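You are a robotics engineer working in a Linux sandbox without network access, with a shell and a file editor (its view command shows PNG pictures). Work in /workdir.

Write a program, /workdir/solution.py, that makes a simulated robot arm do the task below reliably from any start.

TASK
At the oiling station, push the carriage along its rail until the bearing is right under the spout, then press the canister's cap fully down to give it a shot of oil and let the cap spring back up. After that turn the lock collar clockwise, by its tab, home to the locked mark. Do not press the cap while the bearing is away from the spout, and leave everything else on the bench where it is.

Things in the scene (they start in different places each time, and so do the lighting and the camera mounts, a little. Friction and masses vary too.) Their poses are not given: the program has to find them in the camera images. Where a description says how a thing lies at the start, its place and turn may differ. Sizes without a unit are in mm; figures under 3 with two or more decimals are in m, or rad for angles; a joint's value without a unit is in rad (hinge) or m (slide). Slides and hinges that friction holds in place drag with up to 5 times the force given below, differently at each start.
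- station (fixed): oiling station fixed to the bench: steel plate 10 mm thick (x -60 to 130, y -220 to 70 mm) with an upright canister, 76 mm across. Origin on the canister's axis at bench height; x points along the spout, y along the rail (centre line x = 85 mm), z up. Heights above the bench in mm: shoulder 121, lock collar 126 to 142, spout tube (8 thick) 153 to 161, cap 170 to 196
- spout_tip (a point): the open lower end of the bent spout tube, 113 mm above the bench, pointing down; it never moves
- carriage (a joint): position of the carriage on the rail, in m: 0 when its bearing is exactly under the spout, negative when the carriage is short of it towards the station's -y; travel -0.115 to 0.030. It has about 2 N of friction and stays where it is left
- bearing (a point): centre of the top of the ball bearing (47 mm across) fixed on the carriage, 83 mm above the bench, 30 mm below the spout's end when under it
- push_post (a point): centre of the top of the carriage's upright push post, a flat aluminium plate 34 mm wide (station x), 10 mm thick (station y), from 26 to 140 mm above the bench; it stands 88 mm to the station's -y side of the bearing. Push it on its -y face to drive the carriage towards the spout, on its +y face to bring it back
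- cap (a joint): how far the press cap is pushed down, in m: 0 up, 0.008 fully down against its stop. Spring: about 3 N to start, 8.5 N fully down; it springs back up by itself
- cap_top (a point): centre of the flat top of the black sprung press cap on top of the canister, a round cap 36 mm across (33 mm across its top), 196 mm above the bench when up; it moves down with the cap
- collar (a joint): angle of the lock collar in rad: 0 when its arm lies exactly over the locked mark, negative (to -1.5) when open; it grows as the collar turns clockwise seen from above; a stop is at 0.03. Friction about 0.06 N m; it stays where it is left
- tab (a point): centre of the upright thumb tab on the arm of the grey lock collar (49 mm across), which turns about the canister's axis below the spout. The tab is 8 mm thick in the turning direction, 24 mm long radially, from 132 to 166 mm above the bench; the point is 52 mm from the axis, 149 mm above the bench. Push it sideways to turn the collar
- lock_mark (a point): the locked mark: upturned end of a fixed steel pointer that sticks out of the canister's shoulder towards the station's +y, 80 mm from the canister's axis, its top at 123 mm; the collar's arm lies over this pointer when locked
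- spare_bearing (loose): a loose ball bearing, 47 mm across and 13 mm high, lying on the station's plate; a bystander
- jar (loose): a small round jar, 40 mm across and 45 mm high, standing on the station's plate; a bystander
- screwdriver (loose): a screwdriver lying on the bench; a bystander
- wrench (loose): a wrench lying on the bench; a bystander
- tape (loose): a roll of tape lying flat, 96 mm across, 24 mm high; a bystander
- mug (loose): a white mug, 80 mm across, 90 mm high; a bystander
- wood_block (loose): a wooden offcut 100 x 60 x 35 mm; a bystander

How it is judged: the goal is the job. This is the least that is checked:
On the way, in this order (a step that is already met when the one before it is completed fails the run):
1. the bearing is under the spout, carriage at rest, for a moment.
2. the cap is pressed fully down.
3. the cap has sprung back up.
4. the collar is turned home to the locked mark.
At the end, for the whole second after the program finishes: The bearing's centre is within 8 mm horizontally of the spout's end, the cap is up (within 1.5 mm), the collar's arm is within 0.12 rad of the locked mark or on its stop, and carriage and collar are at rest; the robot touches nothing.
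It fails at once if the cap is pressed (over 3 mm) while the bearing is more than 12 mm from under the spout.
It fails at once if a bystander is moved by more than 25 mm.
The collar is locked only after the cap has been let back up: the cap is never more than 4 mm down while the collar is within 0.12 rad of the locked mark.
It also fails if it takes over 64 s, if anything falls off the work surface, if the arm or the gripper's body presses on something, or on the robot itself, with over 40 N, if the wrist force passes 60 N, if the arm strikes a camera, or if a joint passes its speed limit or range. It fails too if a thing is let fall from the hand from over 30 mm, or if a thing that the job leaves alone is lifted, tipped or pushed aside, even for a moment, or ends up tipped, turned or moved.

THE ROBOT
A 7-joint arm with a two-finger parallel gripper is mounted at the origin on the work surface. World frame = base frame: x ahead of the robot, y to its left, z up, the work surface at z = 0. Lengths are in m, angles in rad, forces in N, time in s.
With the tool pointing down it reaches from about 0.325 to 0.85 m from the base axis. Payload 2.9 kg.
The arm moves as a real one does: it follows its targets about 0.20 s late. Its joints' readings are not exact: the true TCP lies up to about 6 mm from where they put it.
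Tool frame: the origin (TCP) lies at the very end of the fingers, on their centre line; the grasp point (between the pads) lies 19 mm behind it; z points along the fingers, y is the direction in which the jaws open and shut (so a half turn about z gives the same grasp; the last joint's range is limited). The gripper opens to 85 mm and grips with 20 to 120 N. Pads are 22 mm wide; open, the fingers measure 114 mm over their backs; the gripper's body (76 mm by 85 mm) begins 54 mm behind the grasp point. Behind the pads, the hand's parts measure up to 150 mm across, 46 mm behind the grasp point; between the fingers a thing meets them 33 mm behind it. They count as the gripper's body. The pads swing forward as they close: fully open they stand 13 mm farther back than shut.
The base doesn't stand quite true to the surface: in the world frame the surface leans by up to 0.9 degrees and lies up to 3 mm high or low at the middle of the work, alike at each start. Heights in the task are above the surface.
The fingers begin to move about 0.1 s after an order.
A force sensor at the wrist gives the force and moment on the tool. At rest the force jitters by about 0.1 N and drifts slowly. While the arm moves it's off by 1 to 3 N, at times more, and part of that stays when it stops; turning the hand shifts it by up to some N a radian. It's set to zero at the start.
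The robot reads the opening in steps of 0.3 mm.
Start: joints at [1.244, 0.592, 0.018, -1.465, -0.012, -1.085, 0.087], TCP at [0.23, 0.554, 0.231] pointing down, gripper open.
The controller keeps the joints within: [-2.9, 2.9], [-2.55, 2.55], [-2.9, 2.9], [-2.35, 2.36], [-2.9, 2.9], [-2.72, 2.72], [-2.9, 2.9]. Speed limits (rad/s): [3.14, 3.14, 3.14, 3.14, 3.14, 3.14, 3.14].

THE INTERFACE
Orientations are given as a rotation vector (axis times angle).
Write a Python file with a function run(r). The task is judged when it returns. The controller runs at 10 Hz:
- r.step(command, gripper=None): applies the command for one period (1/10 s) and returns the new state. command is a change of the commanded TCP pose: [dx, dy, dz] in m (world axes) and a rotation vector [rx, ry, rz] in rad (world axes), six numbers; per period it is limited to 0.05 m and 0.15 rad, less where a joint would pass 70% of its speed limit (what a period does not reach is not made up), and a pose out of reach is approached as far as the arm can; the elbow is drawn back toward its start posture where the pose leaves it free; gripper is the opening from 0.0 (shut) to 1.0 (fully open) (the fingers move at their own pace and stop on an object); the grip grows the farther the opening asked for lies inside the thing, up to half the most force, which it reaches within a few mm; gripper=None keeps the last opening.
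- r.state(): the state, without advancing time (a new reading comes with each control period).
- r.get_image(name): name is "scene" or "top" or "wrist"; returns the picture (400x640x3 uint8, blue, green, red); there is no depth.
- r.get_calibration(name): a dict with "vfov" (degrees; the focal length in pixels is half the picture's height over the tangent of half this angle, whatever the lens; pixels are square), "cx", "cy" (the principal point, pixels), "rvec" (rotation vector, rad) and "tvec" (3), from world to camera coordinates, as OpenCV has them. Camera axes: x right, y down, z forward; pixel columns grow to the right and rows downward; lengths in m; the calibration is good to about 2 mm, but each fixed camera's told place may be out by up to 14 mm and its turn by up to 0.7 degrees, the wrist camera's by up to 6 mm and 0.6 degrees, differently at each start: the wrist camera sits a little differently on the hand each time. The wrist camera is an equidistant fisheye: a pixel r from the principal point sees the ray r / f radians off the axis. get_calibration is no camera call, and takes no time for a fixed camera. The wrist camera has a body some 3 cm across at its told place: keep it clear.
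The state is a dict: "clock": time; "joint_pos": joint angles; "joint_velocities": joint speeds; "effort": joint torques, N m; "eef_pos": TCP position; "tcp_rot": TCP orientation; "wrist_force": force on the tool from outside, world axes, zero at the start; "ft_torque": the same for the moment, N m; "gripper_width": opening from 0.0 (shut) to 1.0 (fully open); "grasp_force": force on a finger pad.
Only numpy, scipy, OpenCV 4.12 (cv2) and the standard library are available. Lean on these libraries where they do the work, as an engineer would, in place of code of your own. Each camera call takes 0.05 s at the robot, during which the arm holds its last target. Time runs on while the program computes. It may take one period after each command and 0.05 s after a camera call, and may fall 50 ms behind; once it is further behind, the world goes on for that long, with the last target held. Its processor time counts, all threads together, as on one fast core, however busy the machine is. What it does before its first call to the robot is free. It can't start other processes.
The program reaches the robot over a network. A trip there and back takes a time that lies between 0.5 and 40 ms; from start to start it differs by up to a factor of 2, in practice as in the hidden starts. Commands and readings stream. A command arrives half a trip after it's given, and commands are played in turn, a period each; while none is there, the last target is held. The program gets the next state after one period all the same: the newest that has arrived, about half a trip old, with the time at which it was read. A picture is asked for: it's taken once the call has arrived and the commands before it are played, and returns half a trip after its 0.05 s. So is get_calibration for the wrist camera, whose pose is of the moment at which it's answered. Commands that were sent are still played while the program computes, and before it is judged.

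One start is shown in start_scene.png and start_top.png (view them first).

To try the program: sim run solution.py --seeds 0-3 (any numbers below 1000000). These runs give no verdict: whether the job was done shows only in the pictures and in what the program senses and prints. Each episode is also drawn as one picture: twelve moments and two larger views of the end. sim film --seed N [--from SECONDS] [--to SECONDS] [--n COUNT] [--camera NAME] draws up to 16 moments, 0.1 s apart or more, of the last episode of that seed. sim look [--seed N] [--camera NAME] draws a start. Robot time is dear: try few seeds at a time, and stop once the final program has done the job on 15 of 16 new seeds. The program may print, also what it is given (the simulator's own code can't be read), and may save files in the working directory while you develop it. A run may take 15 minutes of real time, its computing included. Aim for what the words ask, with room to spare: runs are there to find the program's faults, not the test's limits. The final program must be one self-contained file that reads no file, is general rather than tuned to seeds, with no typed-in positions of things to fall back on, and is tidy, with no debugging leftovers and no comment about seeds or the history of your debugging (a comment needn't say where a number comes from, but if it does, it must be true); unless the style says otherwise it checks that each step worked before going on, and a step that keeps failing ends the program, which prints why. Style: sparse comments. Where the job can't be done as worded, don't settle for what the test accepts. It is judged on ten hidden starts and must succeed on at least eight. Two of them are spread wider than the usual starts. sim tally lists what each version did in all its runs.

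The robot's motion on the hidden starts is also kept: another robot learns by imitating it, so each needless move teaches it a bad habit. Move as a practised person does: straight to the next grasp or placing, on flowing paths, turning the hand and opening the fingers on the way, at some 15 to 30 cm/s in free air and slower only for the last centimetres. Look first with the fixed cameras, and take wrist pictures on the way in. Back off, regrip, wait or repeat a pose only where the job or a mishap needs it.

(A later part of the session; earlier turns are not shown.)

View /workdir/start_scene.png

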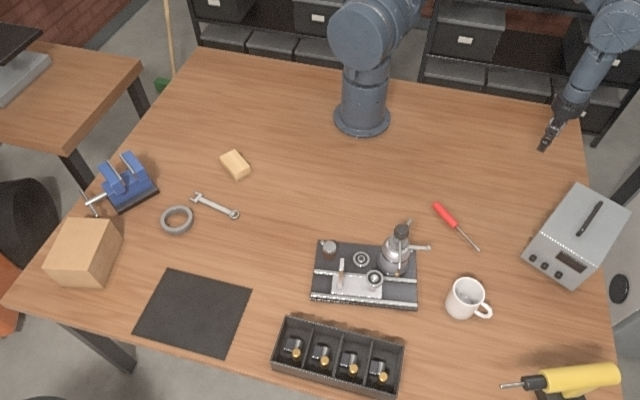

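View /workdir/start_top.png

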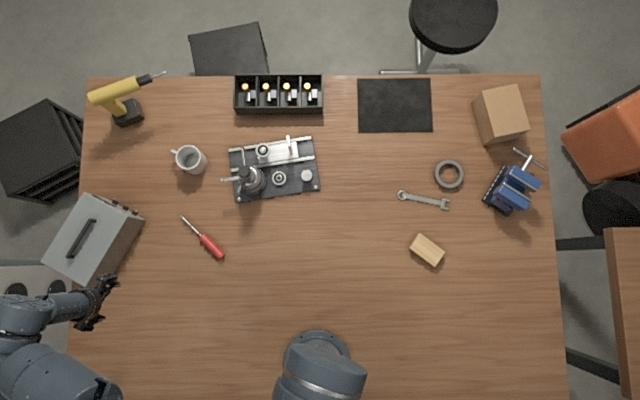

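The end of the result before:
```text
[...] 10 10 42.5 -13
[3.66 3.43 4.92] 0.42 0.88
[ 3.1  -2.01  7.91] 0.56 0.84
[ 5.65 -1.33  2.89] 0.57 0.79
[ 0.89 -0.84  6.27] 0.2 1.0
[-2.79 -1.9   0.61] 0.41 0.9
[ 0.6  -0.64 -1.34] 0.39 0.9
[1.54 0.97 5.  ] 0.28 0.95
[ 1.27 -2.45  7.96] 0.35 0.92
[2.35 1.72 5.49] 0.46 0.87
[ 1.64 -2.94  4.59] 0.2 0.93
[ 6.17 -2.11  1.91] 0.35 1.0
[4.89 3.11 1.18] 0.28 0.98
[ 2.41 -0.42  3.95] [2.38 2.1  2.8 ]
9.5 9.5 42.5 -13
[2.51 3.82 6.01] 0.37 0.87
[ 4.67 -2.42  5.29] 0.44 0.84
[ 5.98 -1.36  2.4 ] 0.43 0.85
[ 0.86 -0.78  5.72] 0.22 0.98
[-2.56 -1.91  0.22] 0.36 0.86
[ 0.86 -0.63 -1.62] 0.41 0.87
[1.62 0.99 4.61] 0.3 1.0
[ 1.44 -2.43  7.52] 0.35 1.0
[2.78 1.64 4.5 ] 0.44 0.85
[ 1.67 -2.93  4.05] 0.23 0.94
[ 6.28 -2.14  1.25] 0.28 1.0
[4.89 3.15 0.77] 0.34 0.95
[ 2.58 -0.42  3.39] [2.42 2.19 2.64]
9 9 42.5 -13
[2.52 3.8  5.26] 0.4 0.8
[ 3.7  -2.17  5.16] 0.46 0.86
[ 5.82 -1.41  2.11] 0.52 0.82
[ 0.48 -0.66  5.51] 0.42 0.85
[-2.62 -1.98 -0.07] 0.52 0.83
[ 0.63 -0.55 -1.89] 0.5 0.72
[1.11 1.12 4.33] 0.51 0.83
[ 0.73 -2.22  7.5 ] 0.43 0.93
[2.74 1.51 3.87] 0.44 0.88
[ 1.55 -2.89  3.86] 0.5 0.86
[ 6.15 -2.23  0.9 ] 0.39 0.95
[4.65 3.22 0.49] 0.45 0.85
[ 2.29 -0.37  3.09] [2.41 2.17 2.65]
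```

```bash
cd /workdir; cat > solution.py <<'E'
"""Oiling station: push the carriage under the spout, press the cap, lock the collar.

The top camera finds the station, and an edge model fitted to wrist pictures tracks it
from there. All three jobs are done with the shut fingers.
"""
import cv2
import numpy as np
from scipy.interpolate import BSpline
from scipy.ndimage import maximum_filter1d
from scipy.optimize import least_squares
from scipy.spatial.transform import Rotation as Rot

MM = 1e-3
DT = 0.1
CARRIAGE, COLLAR, FIXED = range(3)
ANY, BRIGHT, DARK, WOOD = range(4)
TRAVEL = {CARRIAGE: np.arange(-0.117, 0.032, 0.0015), COLLAR: np.arange(-1.52, 0.05, 0.02)}

# The station in its own frame, in mm, with both joints at zero.
# part, low corner, high corner, contrast, top face only, sample spacing
BOXES = [
    (FIXED, (-60, -220, 0), (130, 70, 10), WOOD, False, 7),
    (FIXED, (44, -217, 10), (54, 67, 20), BRIGHT, True, 9),
    (FIXED, (115, -217, 10), (125, 67, 20), BRIGHT, True, 9),
    (FIXED, (-4.5, 34, 113), (4.5, 76, 117), ANY, False, 4),
    (FIXED, (-4.5, 76, 113), (4.5, 86, 123), ANY, False, 4),
    (CARRIAGE, (57.5, -110, 12), (112.5, 25, 26), BRIGHT, True, 8),
    (CARRIAGE, (68, -93, 26), (102, -83, 140), ANY, False, 7),
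    (COLLAR, (-4, 40, 132), (4, 64, 166), ANY, False, 2.6),
]
# part, centre, radius, contrast, painted on a flat face, samples
RINGS = [
    (CARRIAGE, (85, 0, 83), 17.7, DARK, True, 28),
    (CARRIAGE, (85, 0, 83), 11, BRIGHT, True, 18),
    (FIXED, (0, 0, 194.5), 17.7, ANY, False, 48),
    (FIXED, (-51, -205, 14.5), 5.7, BRIGHT, True, 10),
    (FIXED, (-51, 55, 14.5), 5.7, BRIGHT, True, 10),
]
# part, axis, radius, bottom, top
CYLINDERS = [
    (FIXED, (0, 0), 39, 10, 112), (FIXED, (0, 0), 26, 112, 142), (FIXED, (0, 0), 17.6, 142, 194),
    (FIXED, (85, 0), 6, 113, 158), (CARRIAGE, (85, 0), 24, 69, 82),
    (CARRIAGE, (85, 0), 12, 26, 69), (CARRIAGE, (85, 0), 6.5, 83, 90),
]
SPOUT_BOX = (FIXED, (15, -4, 153), (80, 4, 161))
RAIL_X, POST_Y, POST_HALF, POST_Z = 0.085, -0.088, 0.005, 0.123
CAP_TOP, CAP_STROKE = 0.196, 0.008
TAB_RADIUS, TAB_HALF, TAB_Z, COLLAR_STOP = 0.053, 0.004, 0.148, 0.03
CLEAR_Z = 0.22

FINGER_BACK = 0.0145
# Where the shut hand may cover the wrist picture, in pixels.
HAND_OUTLINE = np.int32([[80, 400], [80, 345], [200, 288], [243, 288], [248, 255], [266, 240],
                         [314, 240], [332, 255], [334, 292], [368, 292], [490, 355], [490, 400]])
HAND_MASK = cv2.fillPoly(np.zeros((400, 640), np.uint8), [HAND_OUTLINE], 1)

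FREE_SPEED, ACCELERATION, TURN_SPEED = 0.27, 0.6, 1.1
BUMP_FORCE, PUSH_FORCE = 12.0, 25.0
TRIES = 3


class Failure(Exception):
    pass


def rz(angle):
    c, s = np.cos(angle), np.sin(angle)
    return np.array([[c, -s, 0], [s, c, 0], [0, 0, 1.0]])


def unit(v):
    return v / np.maximum(np.linalg.norm(v, axis=-1, keepdims=True), 1e-9)


def rigid(rotvec, shift):
    T = np.eye(4)
    T[:3, :3], T[:3, 3] = cv2.Rodrigues(np.asarray(rotvec, float))[0], shift
    return T


def apply(T, points):
    return points @ T[:3, :3].T + T[:3, 3]


def heading(T):
    return np.arctan2(T[1, 0], T[0, 0])


def grid(*axes):
    return np.stack(np.meshgrid(*axes), -1).reshape(-1, len(axes))


# ---------------------------------------------------------------- station model

EDGE = np.dtype([("point", float, 3), ("tangent", float, 3), ("face1", float, 3), ("face2", float, 3),
                 ("part", int), ("contrast", int), ("painted", bool)])


def edge_samples(points, tangent, face1, face2, part, contrast, painted=False):
    e = np.zeros(len(points), EDGE)
    for name, value in zip(EDGE.names, (points * MM, tangent, face1, face2, part, contrast, painted)):
        e[name] = value
    return e


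def station_edges():
    edges, axes = [], np.eye(3)
    for part, lo, hi, contrast, top_only, spacing in BOXES:
        middle, half = np.add(hi, lo) / 2, np.subtract(hi, lo) / 2
        for k, i, j in [(0, 1, 2), (1, 0, 2)] + [(2, 0, 1)] * (not top_only):
            n = max(int(2 * half[k] / spacing), 1)
            along = np.outer((2 * np.arange(n) + 1) / n - 1, axes[k])
            for a, b in grid([-1, 1], [1] if top_only else [-1, 1]):
                points = middle + half * (along + a * axes[i] + b * axes[j])
                edges.append(edge_samples(points, axes[k], a * axes[i], b * axes[j], part, contrast))
    for part, centre, radius, contrast, painted, n in RINGS:
        a = np.arange(n) * 2 * np.pi / n
        out = np.c_[np.cos(a), np.sin(a), 0 * a]
        edges.append(edge_samples(centre + radius * out, np.cross(axes[2], out), out,
                                  out if painted else axes[2], part, contrast, painted))
    return np.concatenate(edges)


def pad_edges():
    """Outlines of the two open finger pads in the tool frame."""
    lines = [((7.8, 42.5, -13), (-7.8, 42.5, -13), (0, -1, 1)),
             ((9.8, 44, -13), (9.8, 48.5, -13), (1, 0, 1)),
             ((-9.8, 42.5, -16), (-9.8, 42.5, -38), (-1, -1, 0))]
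    return np.concatenate([edge_samples(np.linspace(a, b, 10), unit(b - a), out, out, FIXED, ANY)
                           for side in (-1, 1) for a, b, out in np.multiply(lines, (1, side, 1))])


EDGES, PADS = station_edges(), pad_edges()


def place(points, part, joints, direction=False):
    """Carry points along with their parts; joints holds (carriage, collar), once or per point."""
    turn = (part == COLLAR) * joints[..., COLLAR]
    slide = 0 if direction else (part == CARRIAGE) * joints[..., CARRIAGE]
    c, s = np.cos(turn), np.sin(turn)
    x, y, z = points.T
    return np.stack([c * x + s * y, c * y - s * x + slide, z], 1)


def hidden(points, eye, joints):
    """Which points the station's own solids hide from an eye above them."""
    covered = np.zeros(len(points), bool)
    rays = [(place(points, part, -joints) / MM, place(unit(eye - points), part, -joints, True) + 1e-9)
            for part in (CARRIAGE, COLLAR, FIXED)]
    for part, lo, hi, *_ in BOXES[1:] + [SPOUT_BOX]:
        p, d = rays[part]
        a, b = ((lo - p) / d).T.copy(), ((hi - p) / d).T.copy()
        covered |= np.minimum(a, b).max(0, initial=1.0) < np.maximum(a, b).min(0)
    for part, axis, radius, bottom, top in CYLINDERS:
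        (x, y, z), (dx, dy, dz) = (rays[part][0] - (*axis, 0)).T, rays[part][1].T
        near, far = np.maximum((bottom - z) / dz, 1.0), (top - z) / dz
        t = np.clip(-(x * dx + y * dy) / (dx * dx + dy * dy), near, far)
        covered |= (far > near) & (np.hypot(x + t * dx, y + t * dy) < radius)
    return covered


# ---------------------------------------------------------------- vision

class Picture:
    """An image prepared for edge fitting. A `view` takes model coordinates to the camera's."""

    def __init__(self, image, calibration, wrist):
        self.focal = image.shape[0] / 2 / np.tan(np.radians(calibration["vfov"]) / 2)
        self.centre = np.array([calibration["cx"], calibration["cy"]])
        self.size = np.array(image.shape[1::-1])
        self.wrist = wrist
        b, g, r = cv2.split(cv2.GaussianBlur(image.astype(np.float32), (0, 0), 0.7))
        light = b + g + r + 45
        self.channels = cv2.merge([light, 3 * (r - b) / light, cv2.blur(light, (15, 15))])

    def project(self, x):
        side = np.hypot(x[:, 0], x[:, 1]) + 1e-12
        scale = np.arctan2(side, x[:, 2]) / side if self.wrist else 1 / x[:, 2]
        return self.centre + self.focal * scale[:, None] * x[:, :2]

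    def outline(self, view, points, tangent, outward):
        """Pixels of edge samples, and their outward normals in the image."""
        uv = self.project(apply(view, points))
        along, out = (self.project(apply(view, points + 1e-4 * v)) - uv for v in (tangent, outward))
        normal = unit(along[:, ::-1] * (-1, 1))
        return uv, normal * np.sign((out * normal).sum(1))[:, None]

    def visible(self, view, edges, joints):
        """Indices, pixels and normals of the station's edge samples that can be seen."""
        eye = np.linalg.inv(view)[:3, 3]
        joints = np.broadcast_to(joints, (len(edges), 2))
        points = place(edges["point"], edges["part"], joints)
        tangent, face1, face2 = (place(edges[k], edges["part"], joints, True) for k in ("tangent", "face1", "face2"))
        silhouette = ((eye - points) * face1).sum(1) * ((eye - points) * face2).sum(1) < 0
        i = np.flatnonzero(silhouette | edges["painted"])
        uv, normal = self.outline(view, points[i], tangent[i], face1[i] + face2[i])
        keep = ((uv > 4) & (uv < self.size - 5)).all(1) & ~hidden(points[i], eye, joints[i])
        if self.wrist:
            u, v = np.clip(uv, 0, self.size - 1).astype(int).T
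            keep &= HAND_MASK[v, u] == 0
        return i[keep], uv[keep], normal[keep]

    def strength(self, uv, normal, contrast, reach):
        """Edge strength at each pixel from -reach to reach along the normals."""
        if not len(uv):
            return np.zeros((0, 2 * reach + 1))
        at = uv[:, None] + np.arange(-reach - 1, reach + 2)[:, None] * normal[:, None]
        v = cv2.remap(self.channels, at.astype(np.float32), None, cv2.INTER_LINEAR, borderMode=cv2.BORDER_REPLICATE)
        change = v[:, 2:] - v[:, :-2]
        light, warmth = change[..., 0] / v[:, 1:-1, 2], change[..., 1]
        return np.choose(contrast[:, None], [np.hypot(light, 1.5 * warmth), -light, light, 2 * warmth]).clip(0)

    def match(self, uv, normal, contrast, reach):
        """The likeliest image edge on each normal, and how clear it is from 0 to 1."""
        s = self.strength(uv, normal, contrast, reach + 1)
        steps = np.arange(-reach, reach + 1)
        peak = (s[:, 1:-1] >= s[:, :-2]) & (s[:, 1:-1] >= s[:, 2:])
        i, k = np.arange(len(s)), (peak * np.sqrt(s[:, 1:-1]) * np.exp(-0.5 * (steps / reach) ** 2)).argmax(1)
        a, b, c = s[i, k], s[i, k + 1], s[i, k + 2]
        shift = steps[k] + np.clip(0.5 * (c - a) / np.maximum(2 * b - a - c, 1e-6), -0.5, 0.5)
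        return uv + shift[:, None] * normal, peak[i, k] * np.clip((b - 0.04) / 0.12, 0, 1)

    def search(self, view, edges, uv, normal, motions, slack):
        """The view after the small motion (rotation vector, shift) that puts most samples on edges."""
        rates = [((self.project(apply(view @ rigid(m[:3], m[3:]), edges["point"])) - uv) * normal).sum(1) / 1e-4
                 for m in 1e-4 * np.eye(6)]
        shifts = np.rint(motions.astype(np.float32) @ np.float32(rates)).astype(np.int32)
        reach = int(np.abs(shifts).max(initial=1))
        s = maximum_filter1d(np.minimum(self.strength(uv, normal, edges["contrast"], reach), 0.35), slack)
        best = motions[s.take(shifts + reach + np.arange(len(s), dtype=np.int32) * s.shape[1]).sum(1).argmax()]
        return view @ rigid(best[:3], best[3:])

    def align(self, view, joints, span, step):
        """Slide and turn the fixed parts over the bench to where they fit best."""
        fixed = EDGES[EDGES["part"] == FIXED][::2]
        i, uv, normal = self.visible(view, fixed, joints)
        shifts = np.arange(-span, span + step / 2, step)
        motions = grid([0], [0], np.arange(-2, 3) * step / 0.16, shifts, shifts, [0])
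        return self.search(view, fixed[i], uv, normal, motions, 3 if self.wrist else 1)

    def scan(self, view, joints, part):
        """Evidence for each position in a joint's travel."""
        edges, values = EDGES[EDGES["part"] == part], TRAVEL[part]
        edges = edges[edges["painted"]] if part == CARRIAGE else edges[::2]
        trial = np.repeat(np.arange(len(values)), len(edges))
        edges, joints = np.tile(edges, len(values)), np.tile(joints, (len(trial), 1))
        joints[:, part] = values[trial]
        i, uv, normal = self.visible(view, edges, joints)
        s = self.strength(uv, normal, edges["contrast"][i], 1).max(1)
        return np.bincount(trial[i], np.minimum(s, 0.35) - 0.15, len(values))

    def refine(self, view, joints, edges, reaches):
        """Fit view and joints; also gives, per part, how many samples fit and how many were seen."""
        scale = np.array([0.01, 0.01, 0.01, MM, MM, MM, MM, 0.02])
        for reach in reaches:
            i, uv, normal = self.visible(view, edges, joints)
            e = edges[i]
            found, clear = self.match(uv, normal, e["contrast"], reach)

            def misses(x):
                points = apply(view @ rigid(x[:3], x[3:6]), place(e["point"], e["part"], joints + x[6:]))
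                return ((self.project(points) - found) * normal).sum(1)

            x = scale * least_squares(lambda z: np.r_[misses(z * scale) * clear, 0.3 * z], np.zeros(8),
                                      loss="cauchy", f_scale=max(reach / 4, 0.6), max_nfev=5).x
            fits = (np.abs(misses(x)) < 1.2) & (clear > 0.3)
            view, joints = view @ rigid(x[:3], x[3:6]), joints + x[6:]
        return view, joints, np.bincount(e["part"], fits, 3), np.bincount(e["part"], minlength=3)


def plate_templates(cell):
    """Per heading: a kernel for a grey plate on wood, and one for bright rails on the plate."""
    u, v = np.meshgrid(*[np.arange(-0.204, 0.205, cell)] * 2)
    templates = []
    for angle in np.radians(np.arange(-180, 180, 5)):
        x, y = u * np.cos(angle) + v * np.sin(angle), v * np.cos(angle) - u * np.sin(angle)
        outside = np.maximum(np.abs(x) - 0.095, np.abs(y) - 0.145)
        bench, rim = (outside > 0.002) & (outside < 0.02), (outside < -0.002) & (outside > -0.025)
        rails = (np.abs(np.abs(x - 0.05) - 0.035) < 0.004) & (outside < 0)
        floor = (x < 0.005) & (y < 0.025) & (outside < -0.005)
        templates.append((angle, *(np.float32(a / a.sum() - b / b.sum()) for a, b in ((bench, rim), (rails, floor)))))
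    return templates


CELL = 0.006
TEMPLATES = plate_templates(CELL)


def find_station(picture, camera):
    """Rough pose of the station from a fixed camera, and the strength of the match."""
    xs, ys = np.arange(0.1, 1.0, CELL), np.arange(-0.7, 0.7, CELL)
    cells = grid(xs, ys, [0.012]).reshape(len(ys), len(xs), 3)
    at = picture.project(apply(camera, cells.reshape(-1, 3))).reshape(len(ys), len(xs), 2)
    light, warmth, _ = cv2.split(cv2.remap(picture.channels, at.astype(np.float32), None, cv2.INTER_LINEAR,
                                           borderMode=cv2.BORDER_REPLICATE))
    wood, light = np.clip(warmth / 0.3, 0, 1), np.log(light)
    in_reach = np.abs(np.hypot(cells[..., 0], cells[..., 1]) - 0.58) < 0.26
    half = len(TEMPLATES) // 2
    plates = [cv2.filter2D(wood, -1, plate) * in_reach for _, plate, _ in TEMPLATES[:half]]
    best = (0.0, np.eye(4))
    for k in np.argsort([-p.max() for p in plates])[:8]:
        for angle, _, rails in TEMPLATES[k::half]:
            score = plates[k] * np.clip(cv2.filter2D(light, -1, rails), 0, 0.5)
            _, peak, _, (i, j) = cv2.minMaxLoc(score)
            if peak > best[0]:
                best = (peak, rigid([0, 0, angle], [xs[i], ys[j], 0]) @ rigid([0, 0, 0], [-0.035, 0.075, 0]))
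    return best


def fit_mount(picture, mount):
    """Correct the wrist camera's told place on the hand by where it sees the open pads."""
    def outline(view):
        return picture.outline(view, PADS["point"], PADS["tangent"], PADS["face1"])

    shifts = np.arange(-10, 10.5) * MM
    view = picture.search(mount, PADS, *outline(mount), grid([0], [0], [0], shifts, shifts, shifts), 1)
    uv, normal = outline(view)
    found, clear = picture.match(uv, normal, PADS["contrast"], 3)
    fit = least_squares(lambda d: ((picture.project(apply(view, PADS["point"] + d * MM)) - found) * normal).sum(1) * clear,
                        np.zeros(3), loss="cauchy", f_scale=0.5)
    trusted = np.mean((np.abs(fit.fun) < 1.2) & (clear > 0.3)) > 0.7
    return view @ rigid([0, 0, 0], fit.x * MM) if trusted else mount


class Station:
    """What is known of the station: its pose in the world, and its joints."""

    def __init__(self, r):
        for name in ("top", "scene"):
            calibration = r.get_calibration(name)
            picture = Picture(r.get_image(name), calibration, wrist=False)
            camera = rigid(calibration["rvec"], calibration["tvec"])
            score, pose = find_station(picture, camera)
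            if score > 0.1:
                break
        else:
            raise Failure("the fixed cameras do not show the station")
        self.joints = np.zeros(2)
        view = picture.align(camera @ pose, self.joints, 0.008, 0.002)
        self.joints[CARRIAGE] = TRAVEL[CARRIAGE][picture.scan(view, self.joints, CARRIAGE).argmax()]
        self.pose = np.linalg.inv(camera) @ view
        self.tracked = False
        self.evidence, self.seen = {}, {}
        self.forget(CARRIAGE)
        self.forget(COLLAR)

    def forget(self, part):
        self.evidence[part], self.seen[part] = np.zeros(len(TRAVEL[part])), False

    def update(self, picture, camera):
        view, joints = camera @ self.pose, self.joints.copy()
        if not self.tracked:
            view = picture.align(view, joints, 0.04, 0.004)
        view = picture.align(view, joints, 0.008, 0.002)
        view, _, fits, count = picture.refine(view, joints, EDGES[EDGES["part"] == FIXED], (5, 3))
        self.tracked = fits[FIXED] >= max(0.55 * count[FIXED], 50)
        if not self.tracked:
            return
        for part in TRAVEL:
            if not self.seen[part] or part == COLLAR:
                self.evidence[part] += picture.scan(view, joints, part)
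                joints[part] = TRAVEL[part][self.evidence[part].argmax()]
        view, joints, fits, count = picture.refine(view, joints, EDGES, (3, 2))
        self.pose = np.linalg.inv(camera) @ view
        for part in TRAVEL:
            if fits[part] >= max(0.55 * count[part], 15):
                self.joints[part], self.seen[part] = joints[part], True

    def world(self, x, y, z, turn=0.0):
        """Hand pose (x, y, z, heading) in the world for one given in the station's frame."""
        return np.r_[apply(self.pose, np.array([x, y, z])), heading(self.pose) + turn]

    def local(self, point):
        return apply(np.linalg.inv(self.pose), point[:3])


# ---------------------------------------------------------------- motion

def schedule(corners, speed, start_speed, end_speed):
    """Spline weights of the corners for each period, and the path length left at each."""
    degree = min(2, len(corners) - 1)
    knots = np.r_[np.zeros(degree), np.linspace(0, 1, len(corners) - degree + 1), np.ones(degree)]
    basis = BSpline(knots, np.eye(len(corners)), degree)
    u = np.linspace(0, 1, 201)
    steps = np.diff(basis(u) @ corners, axis=0)
    ds = np.maximum(np.linalg.norm(steps[:, :3], axis=1), np.abs(steps[:, 3]) * speed / TURN_SPEED) + 1e-7
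    bend = np.linalg.norm(np.diff(unit(steps[:, :3]), axis=0), axis=1) / ds[1:]
    s = np.r_[0, np.cumsum(ds)]
    limit = np.r_[start_speed, np.minimum(speed, np.sqrt(ACCELERATION / (bend + 1e-9))), end_speed]
    v = np.sqrt((limit ** 2 + 2 * ACCELERATION * np.abs(s[:, None] - s)).min(1))
    t = np.r_[0, np.cumsum(2 * ds / (v[1:] + v[:-1]))]
    times = np.linspace(0, t[-1], int(np.ceil(t[-1] / DT)) + 1)[1:]
    return basis(np.interp(times, t, u)), s[-1] - np.interp(times, t, s)


class Arm:
    """Keeps the shut hand pointing down; a pose is (x, y, z, heading)."""

    def __init__(self, r):
        self.r = r
        self.state = r.state()
        hand = rigid(self.state["tcp_rot"], self.state["eef_pos"])
        self.calibration = r.get_calibration("wrist")
        told = rigid(self.calibration["rvec"], self.calibration["tvec"]) @ hand
        self.mount = fit_mount(Picture(r.get_image("wrist"), self.calibration, wrist=True), told)
        self.pose = np.r_[hand[:3, 3], heading(hand)]
        self.sent, self.rotation = hand[:3, 3], Rot.from_rotvec(self.state["tcp_rot"])
        self.history = [self.pose[:3]] * 4
        self.trim, self.tare, self.speed = np.zeros(3), np.zeros(3), 0.0

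    @property
    def position(self):
        return self.state["eef_pos"]

    @property
    def force(self):
        return self.state["wrist_force"] - self.tare

    def step(self, pose, free=False):
        position = pose[:3] + self.trim
        rotation = Rot.from_euler("xz", [np.pi, pose[3]])
        self.state = self.r.step(np.r_[position - self.sent, (rotation * self.rotation.inv()).as_rotvec()], 0.0)
        self.speed = np.linalg.norm(pose[:3] - self.pose[:3]) / DT
        self.pose, self.sent, self.rotation = pose, position, rotation
        self.history = self.history[1:] + [pose[:3]]
        if free:
            self.tare += 0.4 * np.clip(self.force, -1, 1)

    def photograph(self):
        """A wrist picture, and the world-to-camera transform at the moment it was taken."""
        before = self.r.state()
        image = self.r.get_image("wrist")
        self.state = after = self.r.state()
        share = np.clip(1 - 0.05 / max(after["clock"] - before["clock"], 0.05), 0, 1)
        rotation = Rot.from_rotvec([before["tcp_rot"], after["tcp_rot"]]).mean([1 - share, share])
        hand = rigid(rotation.as_rotvec(), (1 - share) * before["eef_pos"] + share * after["eef_pos"])
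        return image, hand


class Job:
    def __init__(self, r):
        self.station = Station(r)
        self.arm = Arm(r)

    def digest(self, image, hand):
        picture = Picture(image, self.arm.calibration, wrist=True)
        self.station.update(picture, self.arm.mount @ np.linalg.inv(hand))
        self.seen_from = self.station.local(hand[:3, 3])

    def look(self):
        self.digest(*self.arm.photograph())

    def move(self, route, speed=FREE_SPEED, end_speed=0.0, looks=(), limit=BUMP_FORCE, unless=None):
        """Glide along a spline of the corners from route(), which follow new sightings.

        Pictures are taken where the path left falls below each of `looks`.
        Returns False if the force limit or `unless` cut the move short.
        """
        arm, looks, shot = self.arm, list(looks), None
        corners = np.array([arm.pose, *route()])
        for weights, left in zip(*schedule(corners, speed, arm.speed, end_speed)):
            corners[1:] += 0.4 * (np.array(route()) - corners[1:])
            arm.step(weights @ corners, free=limit == BUMP_FORCE)
            if np.linalg.norm(arm.force) > limit:
                arm.step(np.r_[arm.position, arm.pose[3]])
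                arm.speed = 0.0
                return False
            if shot:
                self.digest(*shot)
                shot = None
            elif looks and left < looks[0]:
                looks.pop(0)
                shot = arm.photograph()
            if unless and unless(left):
                return False
        if shot:
            self.digest(*shot)
        return True
E
cat >> solution.py <<'E'

    def rise(self):
        x, y, z = self.station.local(self.arm.pose)
        turn = self.arm.pose[3] - heading(self.station.pose)
        self.move(lambda: [self.station.world(x, y, max(z, CLEAR_Z), turn)], limit=np.inf)

    def post_pose(self, carriage, side, z=POST_Z, back=FINGER_BACK):
        return self.station.world(RAIL_X, carriage + POST_Y + side * (POST_HALF + back), z)

    def tab_pose(self, collar, z=TAB_Z):
        x, y, _ = rz(-collar) @ [-TAB_HALF - FINGER_BACK, TAB_RADIUS, 0]
        return self.station.world(x, y, z, -np.pi / 2 - collar)

    def push_carriage(self):
        st, arm = self.station, self.arm
        side = np.sign(st.joints[CARRIAGE])

        def route():
            c = st.joints[CARRIAGE]
            above = self.post_pose(c + side * 0.018, side, 0.235)
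            over = above + 0.3 * (start - above)
            over[2:] = 0.27, above[3]
            return [over, above, self.post_pose(c + side * 0.018, side), self.post_pose(c + side * 0.005, side)]
        start = arm.pose
        ok = self.move(route, end_speed=0.06, looks=(0.42, 0.28, 0.11))
        print("approach", ok, st.tracked, st.seen, st.joints)
        st.forget(CARRIAGE)
        self.move(lambda: [self.post_pose(-0.015, side)], speed=0.09, end_speed=0.05, limit=PUSH_FORCE)
        self.look()
        back = side * (self.seen_from[1] - st.joints[CARRIAGE] - POST_Y) - POST_HALF
        print("mid", st.tracked, st.seen, st.joints, back, self.seen_from)
        self.move(lambda: [self.post_pose(0, side, back=back)], speed=0.05, limit=PUSH_FORCE)
        for _ in range(3):
            arm.step(arm.pose)
        st.forget(CARRIAGE)
        self.look()
        print("end", st.tracked, st.seen, st.joints, self.seen_from, st.local(arm.pose))

    def press_cap(self):
        st, arm = self.station, self.arm
        turn = -np.pi / 2 - (st.joints[COLLAR] - 0.25)
        x, y, z = st.local(arm.pose)
        self.move(lambda: [st.world(x, y - 0.008, z + 0.02), st.world(x - 0.01, y - 0.005, 0.2, 0.3 * turn),
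                           st.world(0.02, -0.03, 0.235, turn), st.world(0, 0, 0.225, turn), st.world(0, 0, CAP_TOP + 0.005, turn)],
                  end_speed=0.025, looks=(0.07,))
        print("cap", st.tracked, st.joints)
        for _ in range(40):
            depth = CAP_TOP - st.local(arm.pose)[2]
            arm.step(arm.pose - [0, 0, 0.002 if depth < 0.004 else 0.0007, 0])
            print("  %.1f %.1f" % (1e3 * (CAP_TOP - st.local(arm.pose)[2]), 1e3 * (CAP_TOP - st.local(arm.position)[2])), arm.force.round(1))
            if arm.force[2] > 15:
                break
        for k in range(12):
            arm.step(arm.pose + [0, 0, 0.002 * (k > 3), 0])
            print("  %.1f %.1f" % (1e3 * (CAP_TOP - st.local(arm.pose)[2]), 1e3 * (CAP_TOP - st.local(arm.position)[2])), arm.force.round(1))

    def lock_collar(self):
        st, arm = self.station, self.arm
        q = st.joints[COLLAR]
        self.move(lambda: [np.r_[st.world(0, 0, 0.213)[:3], arm.pose[3]], self.tab_pose(q - 0.28, 0.213), self.tab_pose(q - 0.28), self.tab_pose(q - 0.1)], end_speed=0.05)
        st.forget(COLLAR)
        self.move(lambda: [self.tab_pose(a) for a in np.linspace(q - 0.1, -0.08, 9)[1:]], speed=0.06, end_speed=0.015, limit=PUSH_FORCE)
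        a = -0.08
        for _ in range(20):
            a += 0.015
            arm.step(self.tab_pose(a))
            f = arm.force @ st.pose[:3, :3]
            print("  %.3f" % a, (st.local(arm.position) * 1e3).round(1), f.round(1))
            if f[0] < -12:
                break
        self.move(lambda: [self.tab_pose(-0.12, TAB_Z + 0.005), self.tab_pose(-0.12, CLEAR_Z)], limit=np.inf)
        self.look()
        print("final", st.tracked, st.seen, st.joints)


def run(r):
    try:
        job = Job(r)
        job.push_carriage()
        job.press_cap()
        job.lock_collar()
    except Failure as why:
        print("Stopped:", why)
E
cat > dbg.py <<'E'
import cv2,numpy as np,solution as S
def draw(im,pic,view,joints,scale=2):
    i,uv,n=pic.visible(view,S.EDGES,joints)
    im=cv2.resize(im,None,fx=scale,fy=scale,interpolation=cv2.INTER_CUBIC)
    for (u,v),p in zip(uv,S.EDGES['part'][i]): cv2.circle(im,(int((u+.5)*scale*8-4),int((v+.5)*scale*8-4)),8,[(255,0,0),(0,255,255),(0,255,0)][p],-1,cv2.LINE_AA,3)
    return im
class Fake:
    def __init__(s,g): s.g=g
    def get_image(s,n): return s.g[n][0]
    def get_calibration(s,n): return s.g[n][1]
    def state(s): return s.g['s']
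E
cat > t3.py <<'E'
from dbg import *
import pickle,glob,time
np.set_printoptions(precision=4,suppress=True,linewidth=150)
cv2.setNumThreads(1)
T=[]
for f in sorted(glob.glob('d/g*.pkl')):
    g=pickle.load(open(f,'rb'));t=time.time();st=S.Station(Fake(g));t1=time.time();a=S.Arm(Fake(g));t2=time.time()
    c=g['top'][1];pic=S.Picture(g['top'][0],c,False);cam=S.rigid(c['rvec'],c['tvec'])
    c2=g['scene'][1];s2,p2=S.find_station(S.Picture(g['scene'][0],c2,False),S.rigid(c2['rvec'],c2['tvec']))
    print(st.world(0,0,0),st.joints,round(S.find_station(pic,cam)[0],2),round(s2,2),p2[:2,3],np.linalg.inv(a.mount)[:3,3],round(t1-t,2),round(t2-t1,2))
    u,v=(pic.project(S.apply(cam@st.pose,np.array([[.03,-.07,0]])))[0]*4).astype(int)
    T.append(draw(g['top'][0],pic,cam@st.pose,st.joints,4)[v-200:v+200,u-240:u+240])
cv2.imwrite('z.png',np.vstack([np.hstack(T[i:i+4]) for i in (0,4,8)]))
E=pickle.load(open('d/e00.pkl','rb'))
g=dict(top=E['top'],wrist=E['w0'][:2],s=E['w0'][2]);st=S.Station(Fake(g));a=S.Arm(Fake(g))
for p in E['pics']:
    s=p['s'][1];t=time.time();pic=S.Picture(p['im'],p['c0'],True)
    st.update(pic,a.mount@np.linalg.inv(S.rigid(s['tcp_rot'],s['eef_pos'])))
    print(st.tracked,st.seen,st.world(0,0,.15),st.joints,round(time.time()-t,3))
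print(st.evidence[1].round(0))
E
OMP_NUM_THREADS=1 python3 t3.py
```

View /workdir/z.png

```text
[0.5696 0.2259 0.     0.162 ] [-0.0855  0.    ] 0.27 0.24 [0.5865 0.2078] [ 0.0854  0.0152 -0.1369] 0.3 0.05
[ 0.5123  0.0474  0.     -0.4613] [-0.057  0.   ] 0.33 0.17 [0.49   0.0488] [ 0.0864  0.0092 -0.1362] 0.28 0.05
[0.593 0.059 0.    0.025] [-0.069  0.   ] 0.39 0.25 [0.5686 0.0677] [ 0.089   0.0099 -0.1412] 0.27 0.04
[ 0.4996  0.0175 -0.     -0.2368] [-0.0975  0.    ] 0.4 0.29 [0.5056 0.0355] [ 0.084   0.0105 -0.1378] 0.34 0.04
[0.5723 0.0955 0.     0.0623] [-0.102  0.   ] 0.31 0.29 [0.5686 0.0797] [ 0.0805  0.0094 -0.1435] 0.29 0.05
[0.445  0.113  0.     0.0125] [-0.072  0.   ] 0.36 0.09 [ 0.531 -0.043] [ 0.0838  0.0106 -0.1454] 0.27 0.03
[0.461  0.209  0.     0.0125] [-0.0885  0.    ] 0.42 0.3 [0.449 0.221] [ 0.0847  0.0122 -0.1391] 0.27 0.03
[ 0.4922  0.134   0.     -0.2618] [-0.048  0.   ] 0.28 0.18 [0.4936 0.1315] [ 0.0844  0.0088 -0.136 ] 0.28 0.05
[0.5806 0.2537 0.     0.0748] [-0.0525  0.    ] 0.3 0.2 [0.5926 0.2477] [ 0.0856  0.013  -0.1383] 0.28 0.04
[ 0.5088  0.0543 -0.      0.4613] [-0.0615  0.    ] 0.4 0.3 [0.4882 0.0495] [ 0.0848  0.0083 -0.1395] 0.29 0.04
[0.455  0.157  0.     0.0125] [-0.0945  0.    ] 0.28 0.17 [ 0.555 -0.007] [ 0.0894  0.0091 -0.1423] 0.28 0.04
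[ 0.6207  0.0927  0.     -0.2493] [-0.075  0.   ] 0.3 0.22 [0.6316 0.1075] [ 0.0881  0.0144 -0.1429] 0.27 0.04
True {0: True, 1: True} [0.5809 0.1961 0.1383 0.1687] [-0.08  -1.064] 0.137
True {0: True, 1: True} [0.5786 0.1986 0.1386 0.1671] [-0.0818 -1.0544] 0.105
True {0: True, 1: True} [0.5759 0.2031 0.1384 0.1733] [-0.0843 -1.0748] 0.112
True {0: True, 1: True} [0.576  0.2026 0.1391 0.1699] [-0.0841 -1.06  ] 0.114
True {0: True, 1: True} [0.5741 0.2022 0.1412 0.1764] [-0.0834 -1.06  ] 0.133
True {0: True, 1: True} [0.5738 0.2028 0.1438 0.1735] [-0.0827 -1.06  ] 0.128
True {0: True, 1: True} [0.5736 0.2019 0.1435 0.1716] [-0.0825 -1.06  ] 0.119
True {0: True, 1: True} [0.5747 0.1998 0.1432 0.171 ] [-0.0813 -1.06  ] 0.108
True {0: True, 1: True} [0.5758 0.2034 0.1401 0.1707] [-0.0841 -1.06  ] 0.118
True {0: True, 1: True} [0.5768 0.204  0.1419 0.1714] [-0.0841 -1.0631] 0.111
True {0: True, 1: True} [0.5779 0.2048 0.1429 0.1656] [-0.082 -1.086] 0.102
True {0: True, 1: True} [0.5773 0.2039 0.1431 0.1703] [-0.0822 -1.086 ] 0.105
True {0: True, 1: True} [0.5773 0.1993 0.1393 0.1705] [-0.0829 -1.0504] 0.109
True {0: True, 1: True} [0.574  0.2039 0.1439 0.175 ] [-0.083 -1.053] 0.111
True {0: True, 1: True} [0.5769 0.2026 0.1402 0.1695] [-0.0834 -1.053 ] 0.138
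[-21. -20. -20. -20. -20. -20. -20. -19. -19. -17. -15. -13. -13. -12. -13. -13. -13. -12.  -9.  -5.   3.  10.  14.  16.  14.   9.   3.  -1.  -1.
  -3.  -4.  -4.  -7. -11. -12. -13. -14. -13. -14. -14. -14. -15. -15. -16. -18. -18. -20. -19. -19. -19. -19. -19. -18. -17. -17. -16. -16. -15.
 -17. -18. -17. -16. -14. -14. -16. -17. -17. -17. -17. -14. -14. -13. -11.  -6.  -5.  -4.  -5.  -4.  -5.]
```

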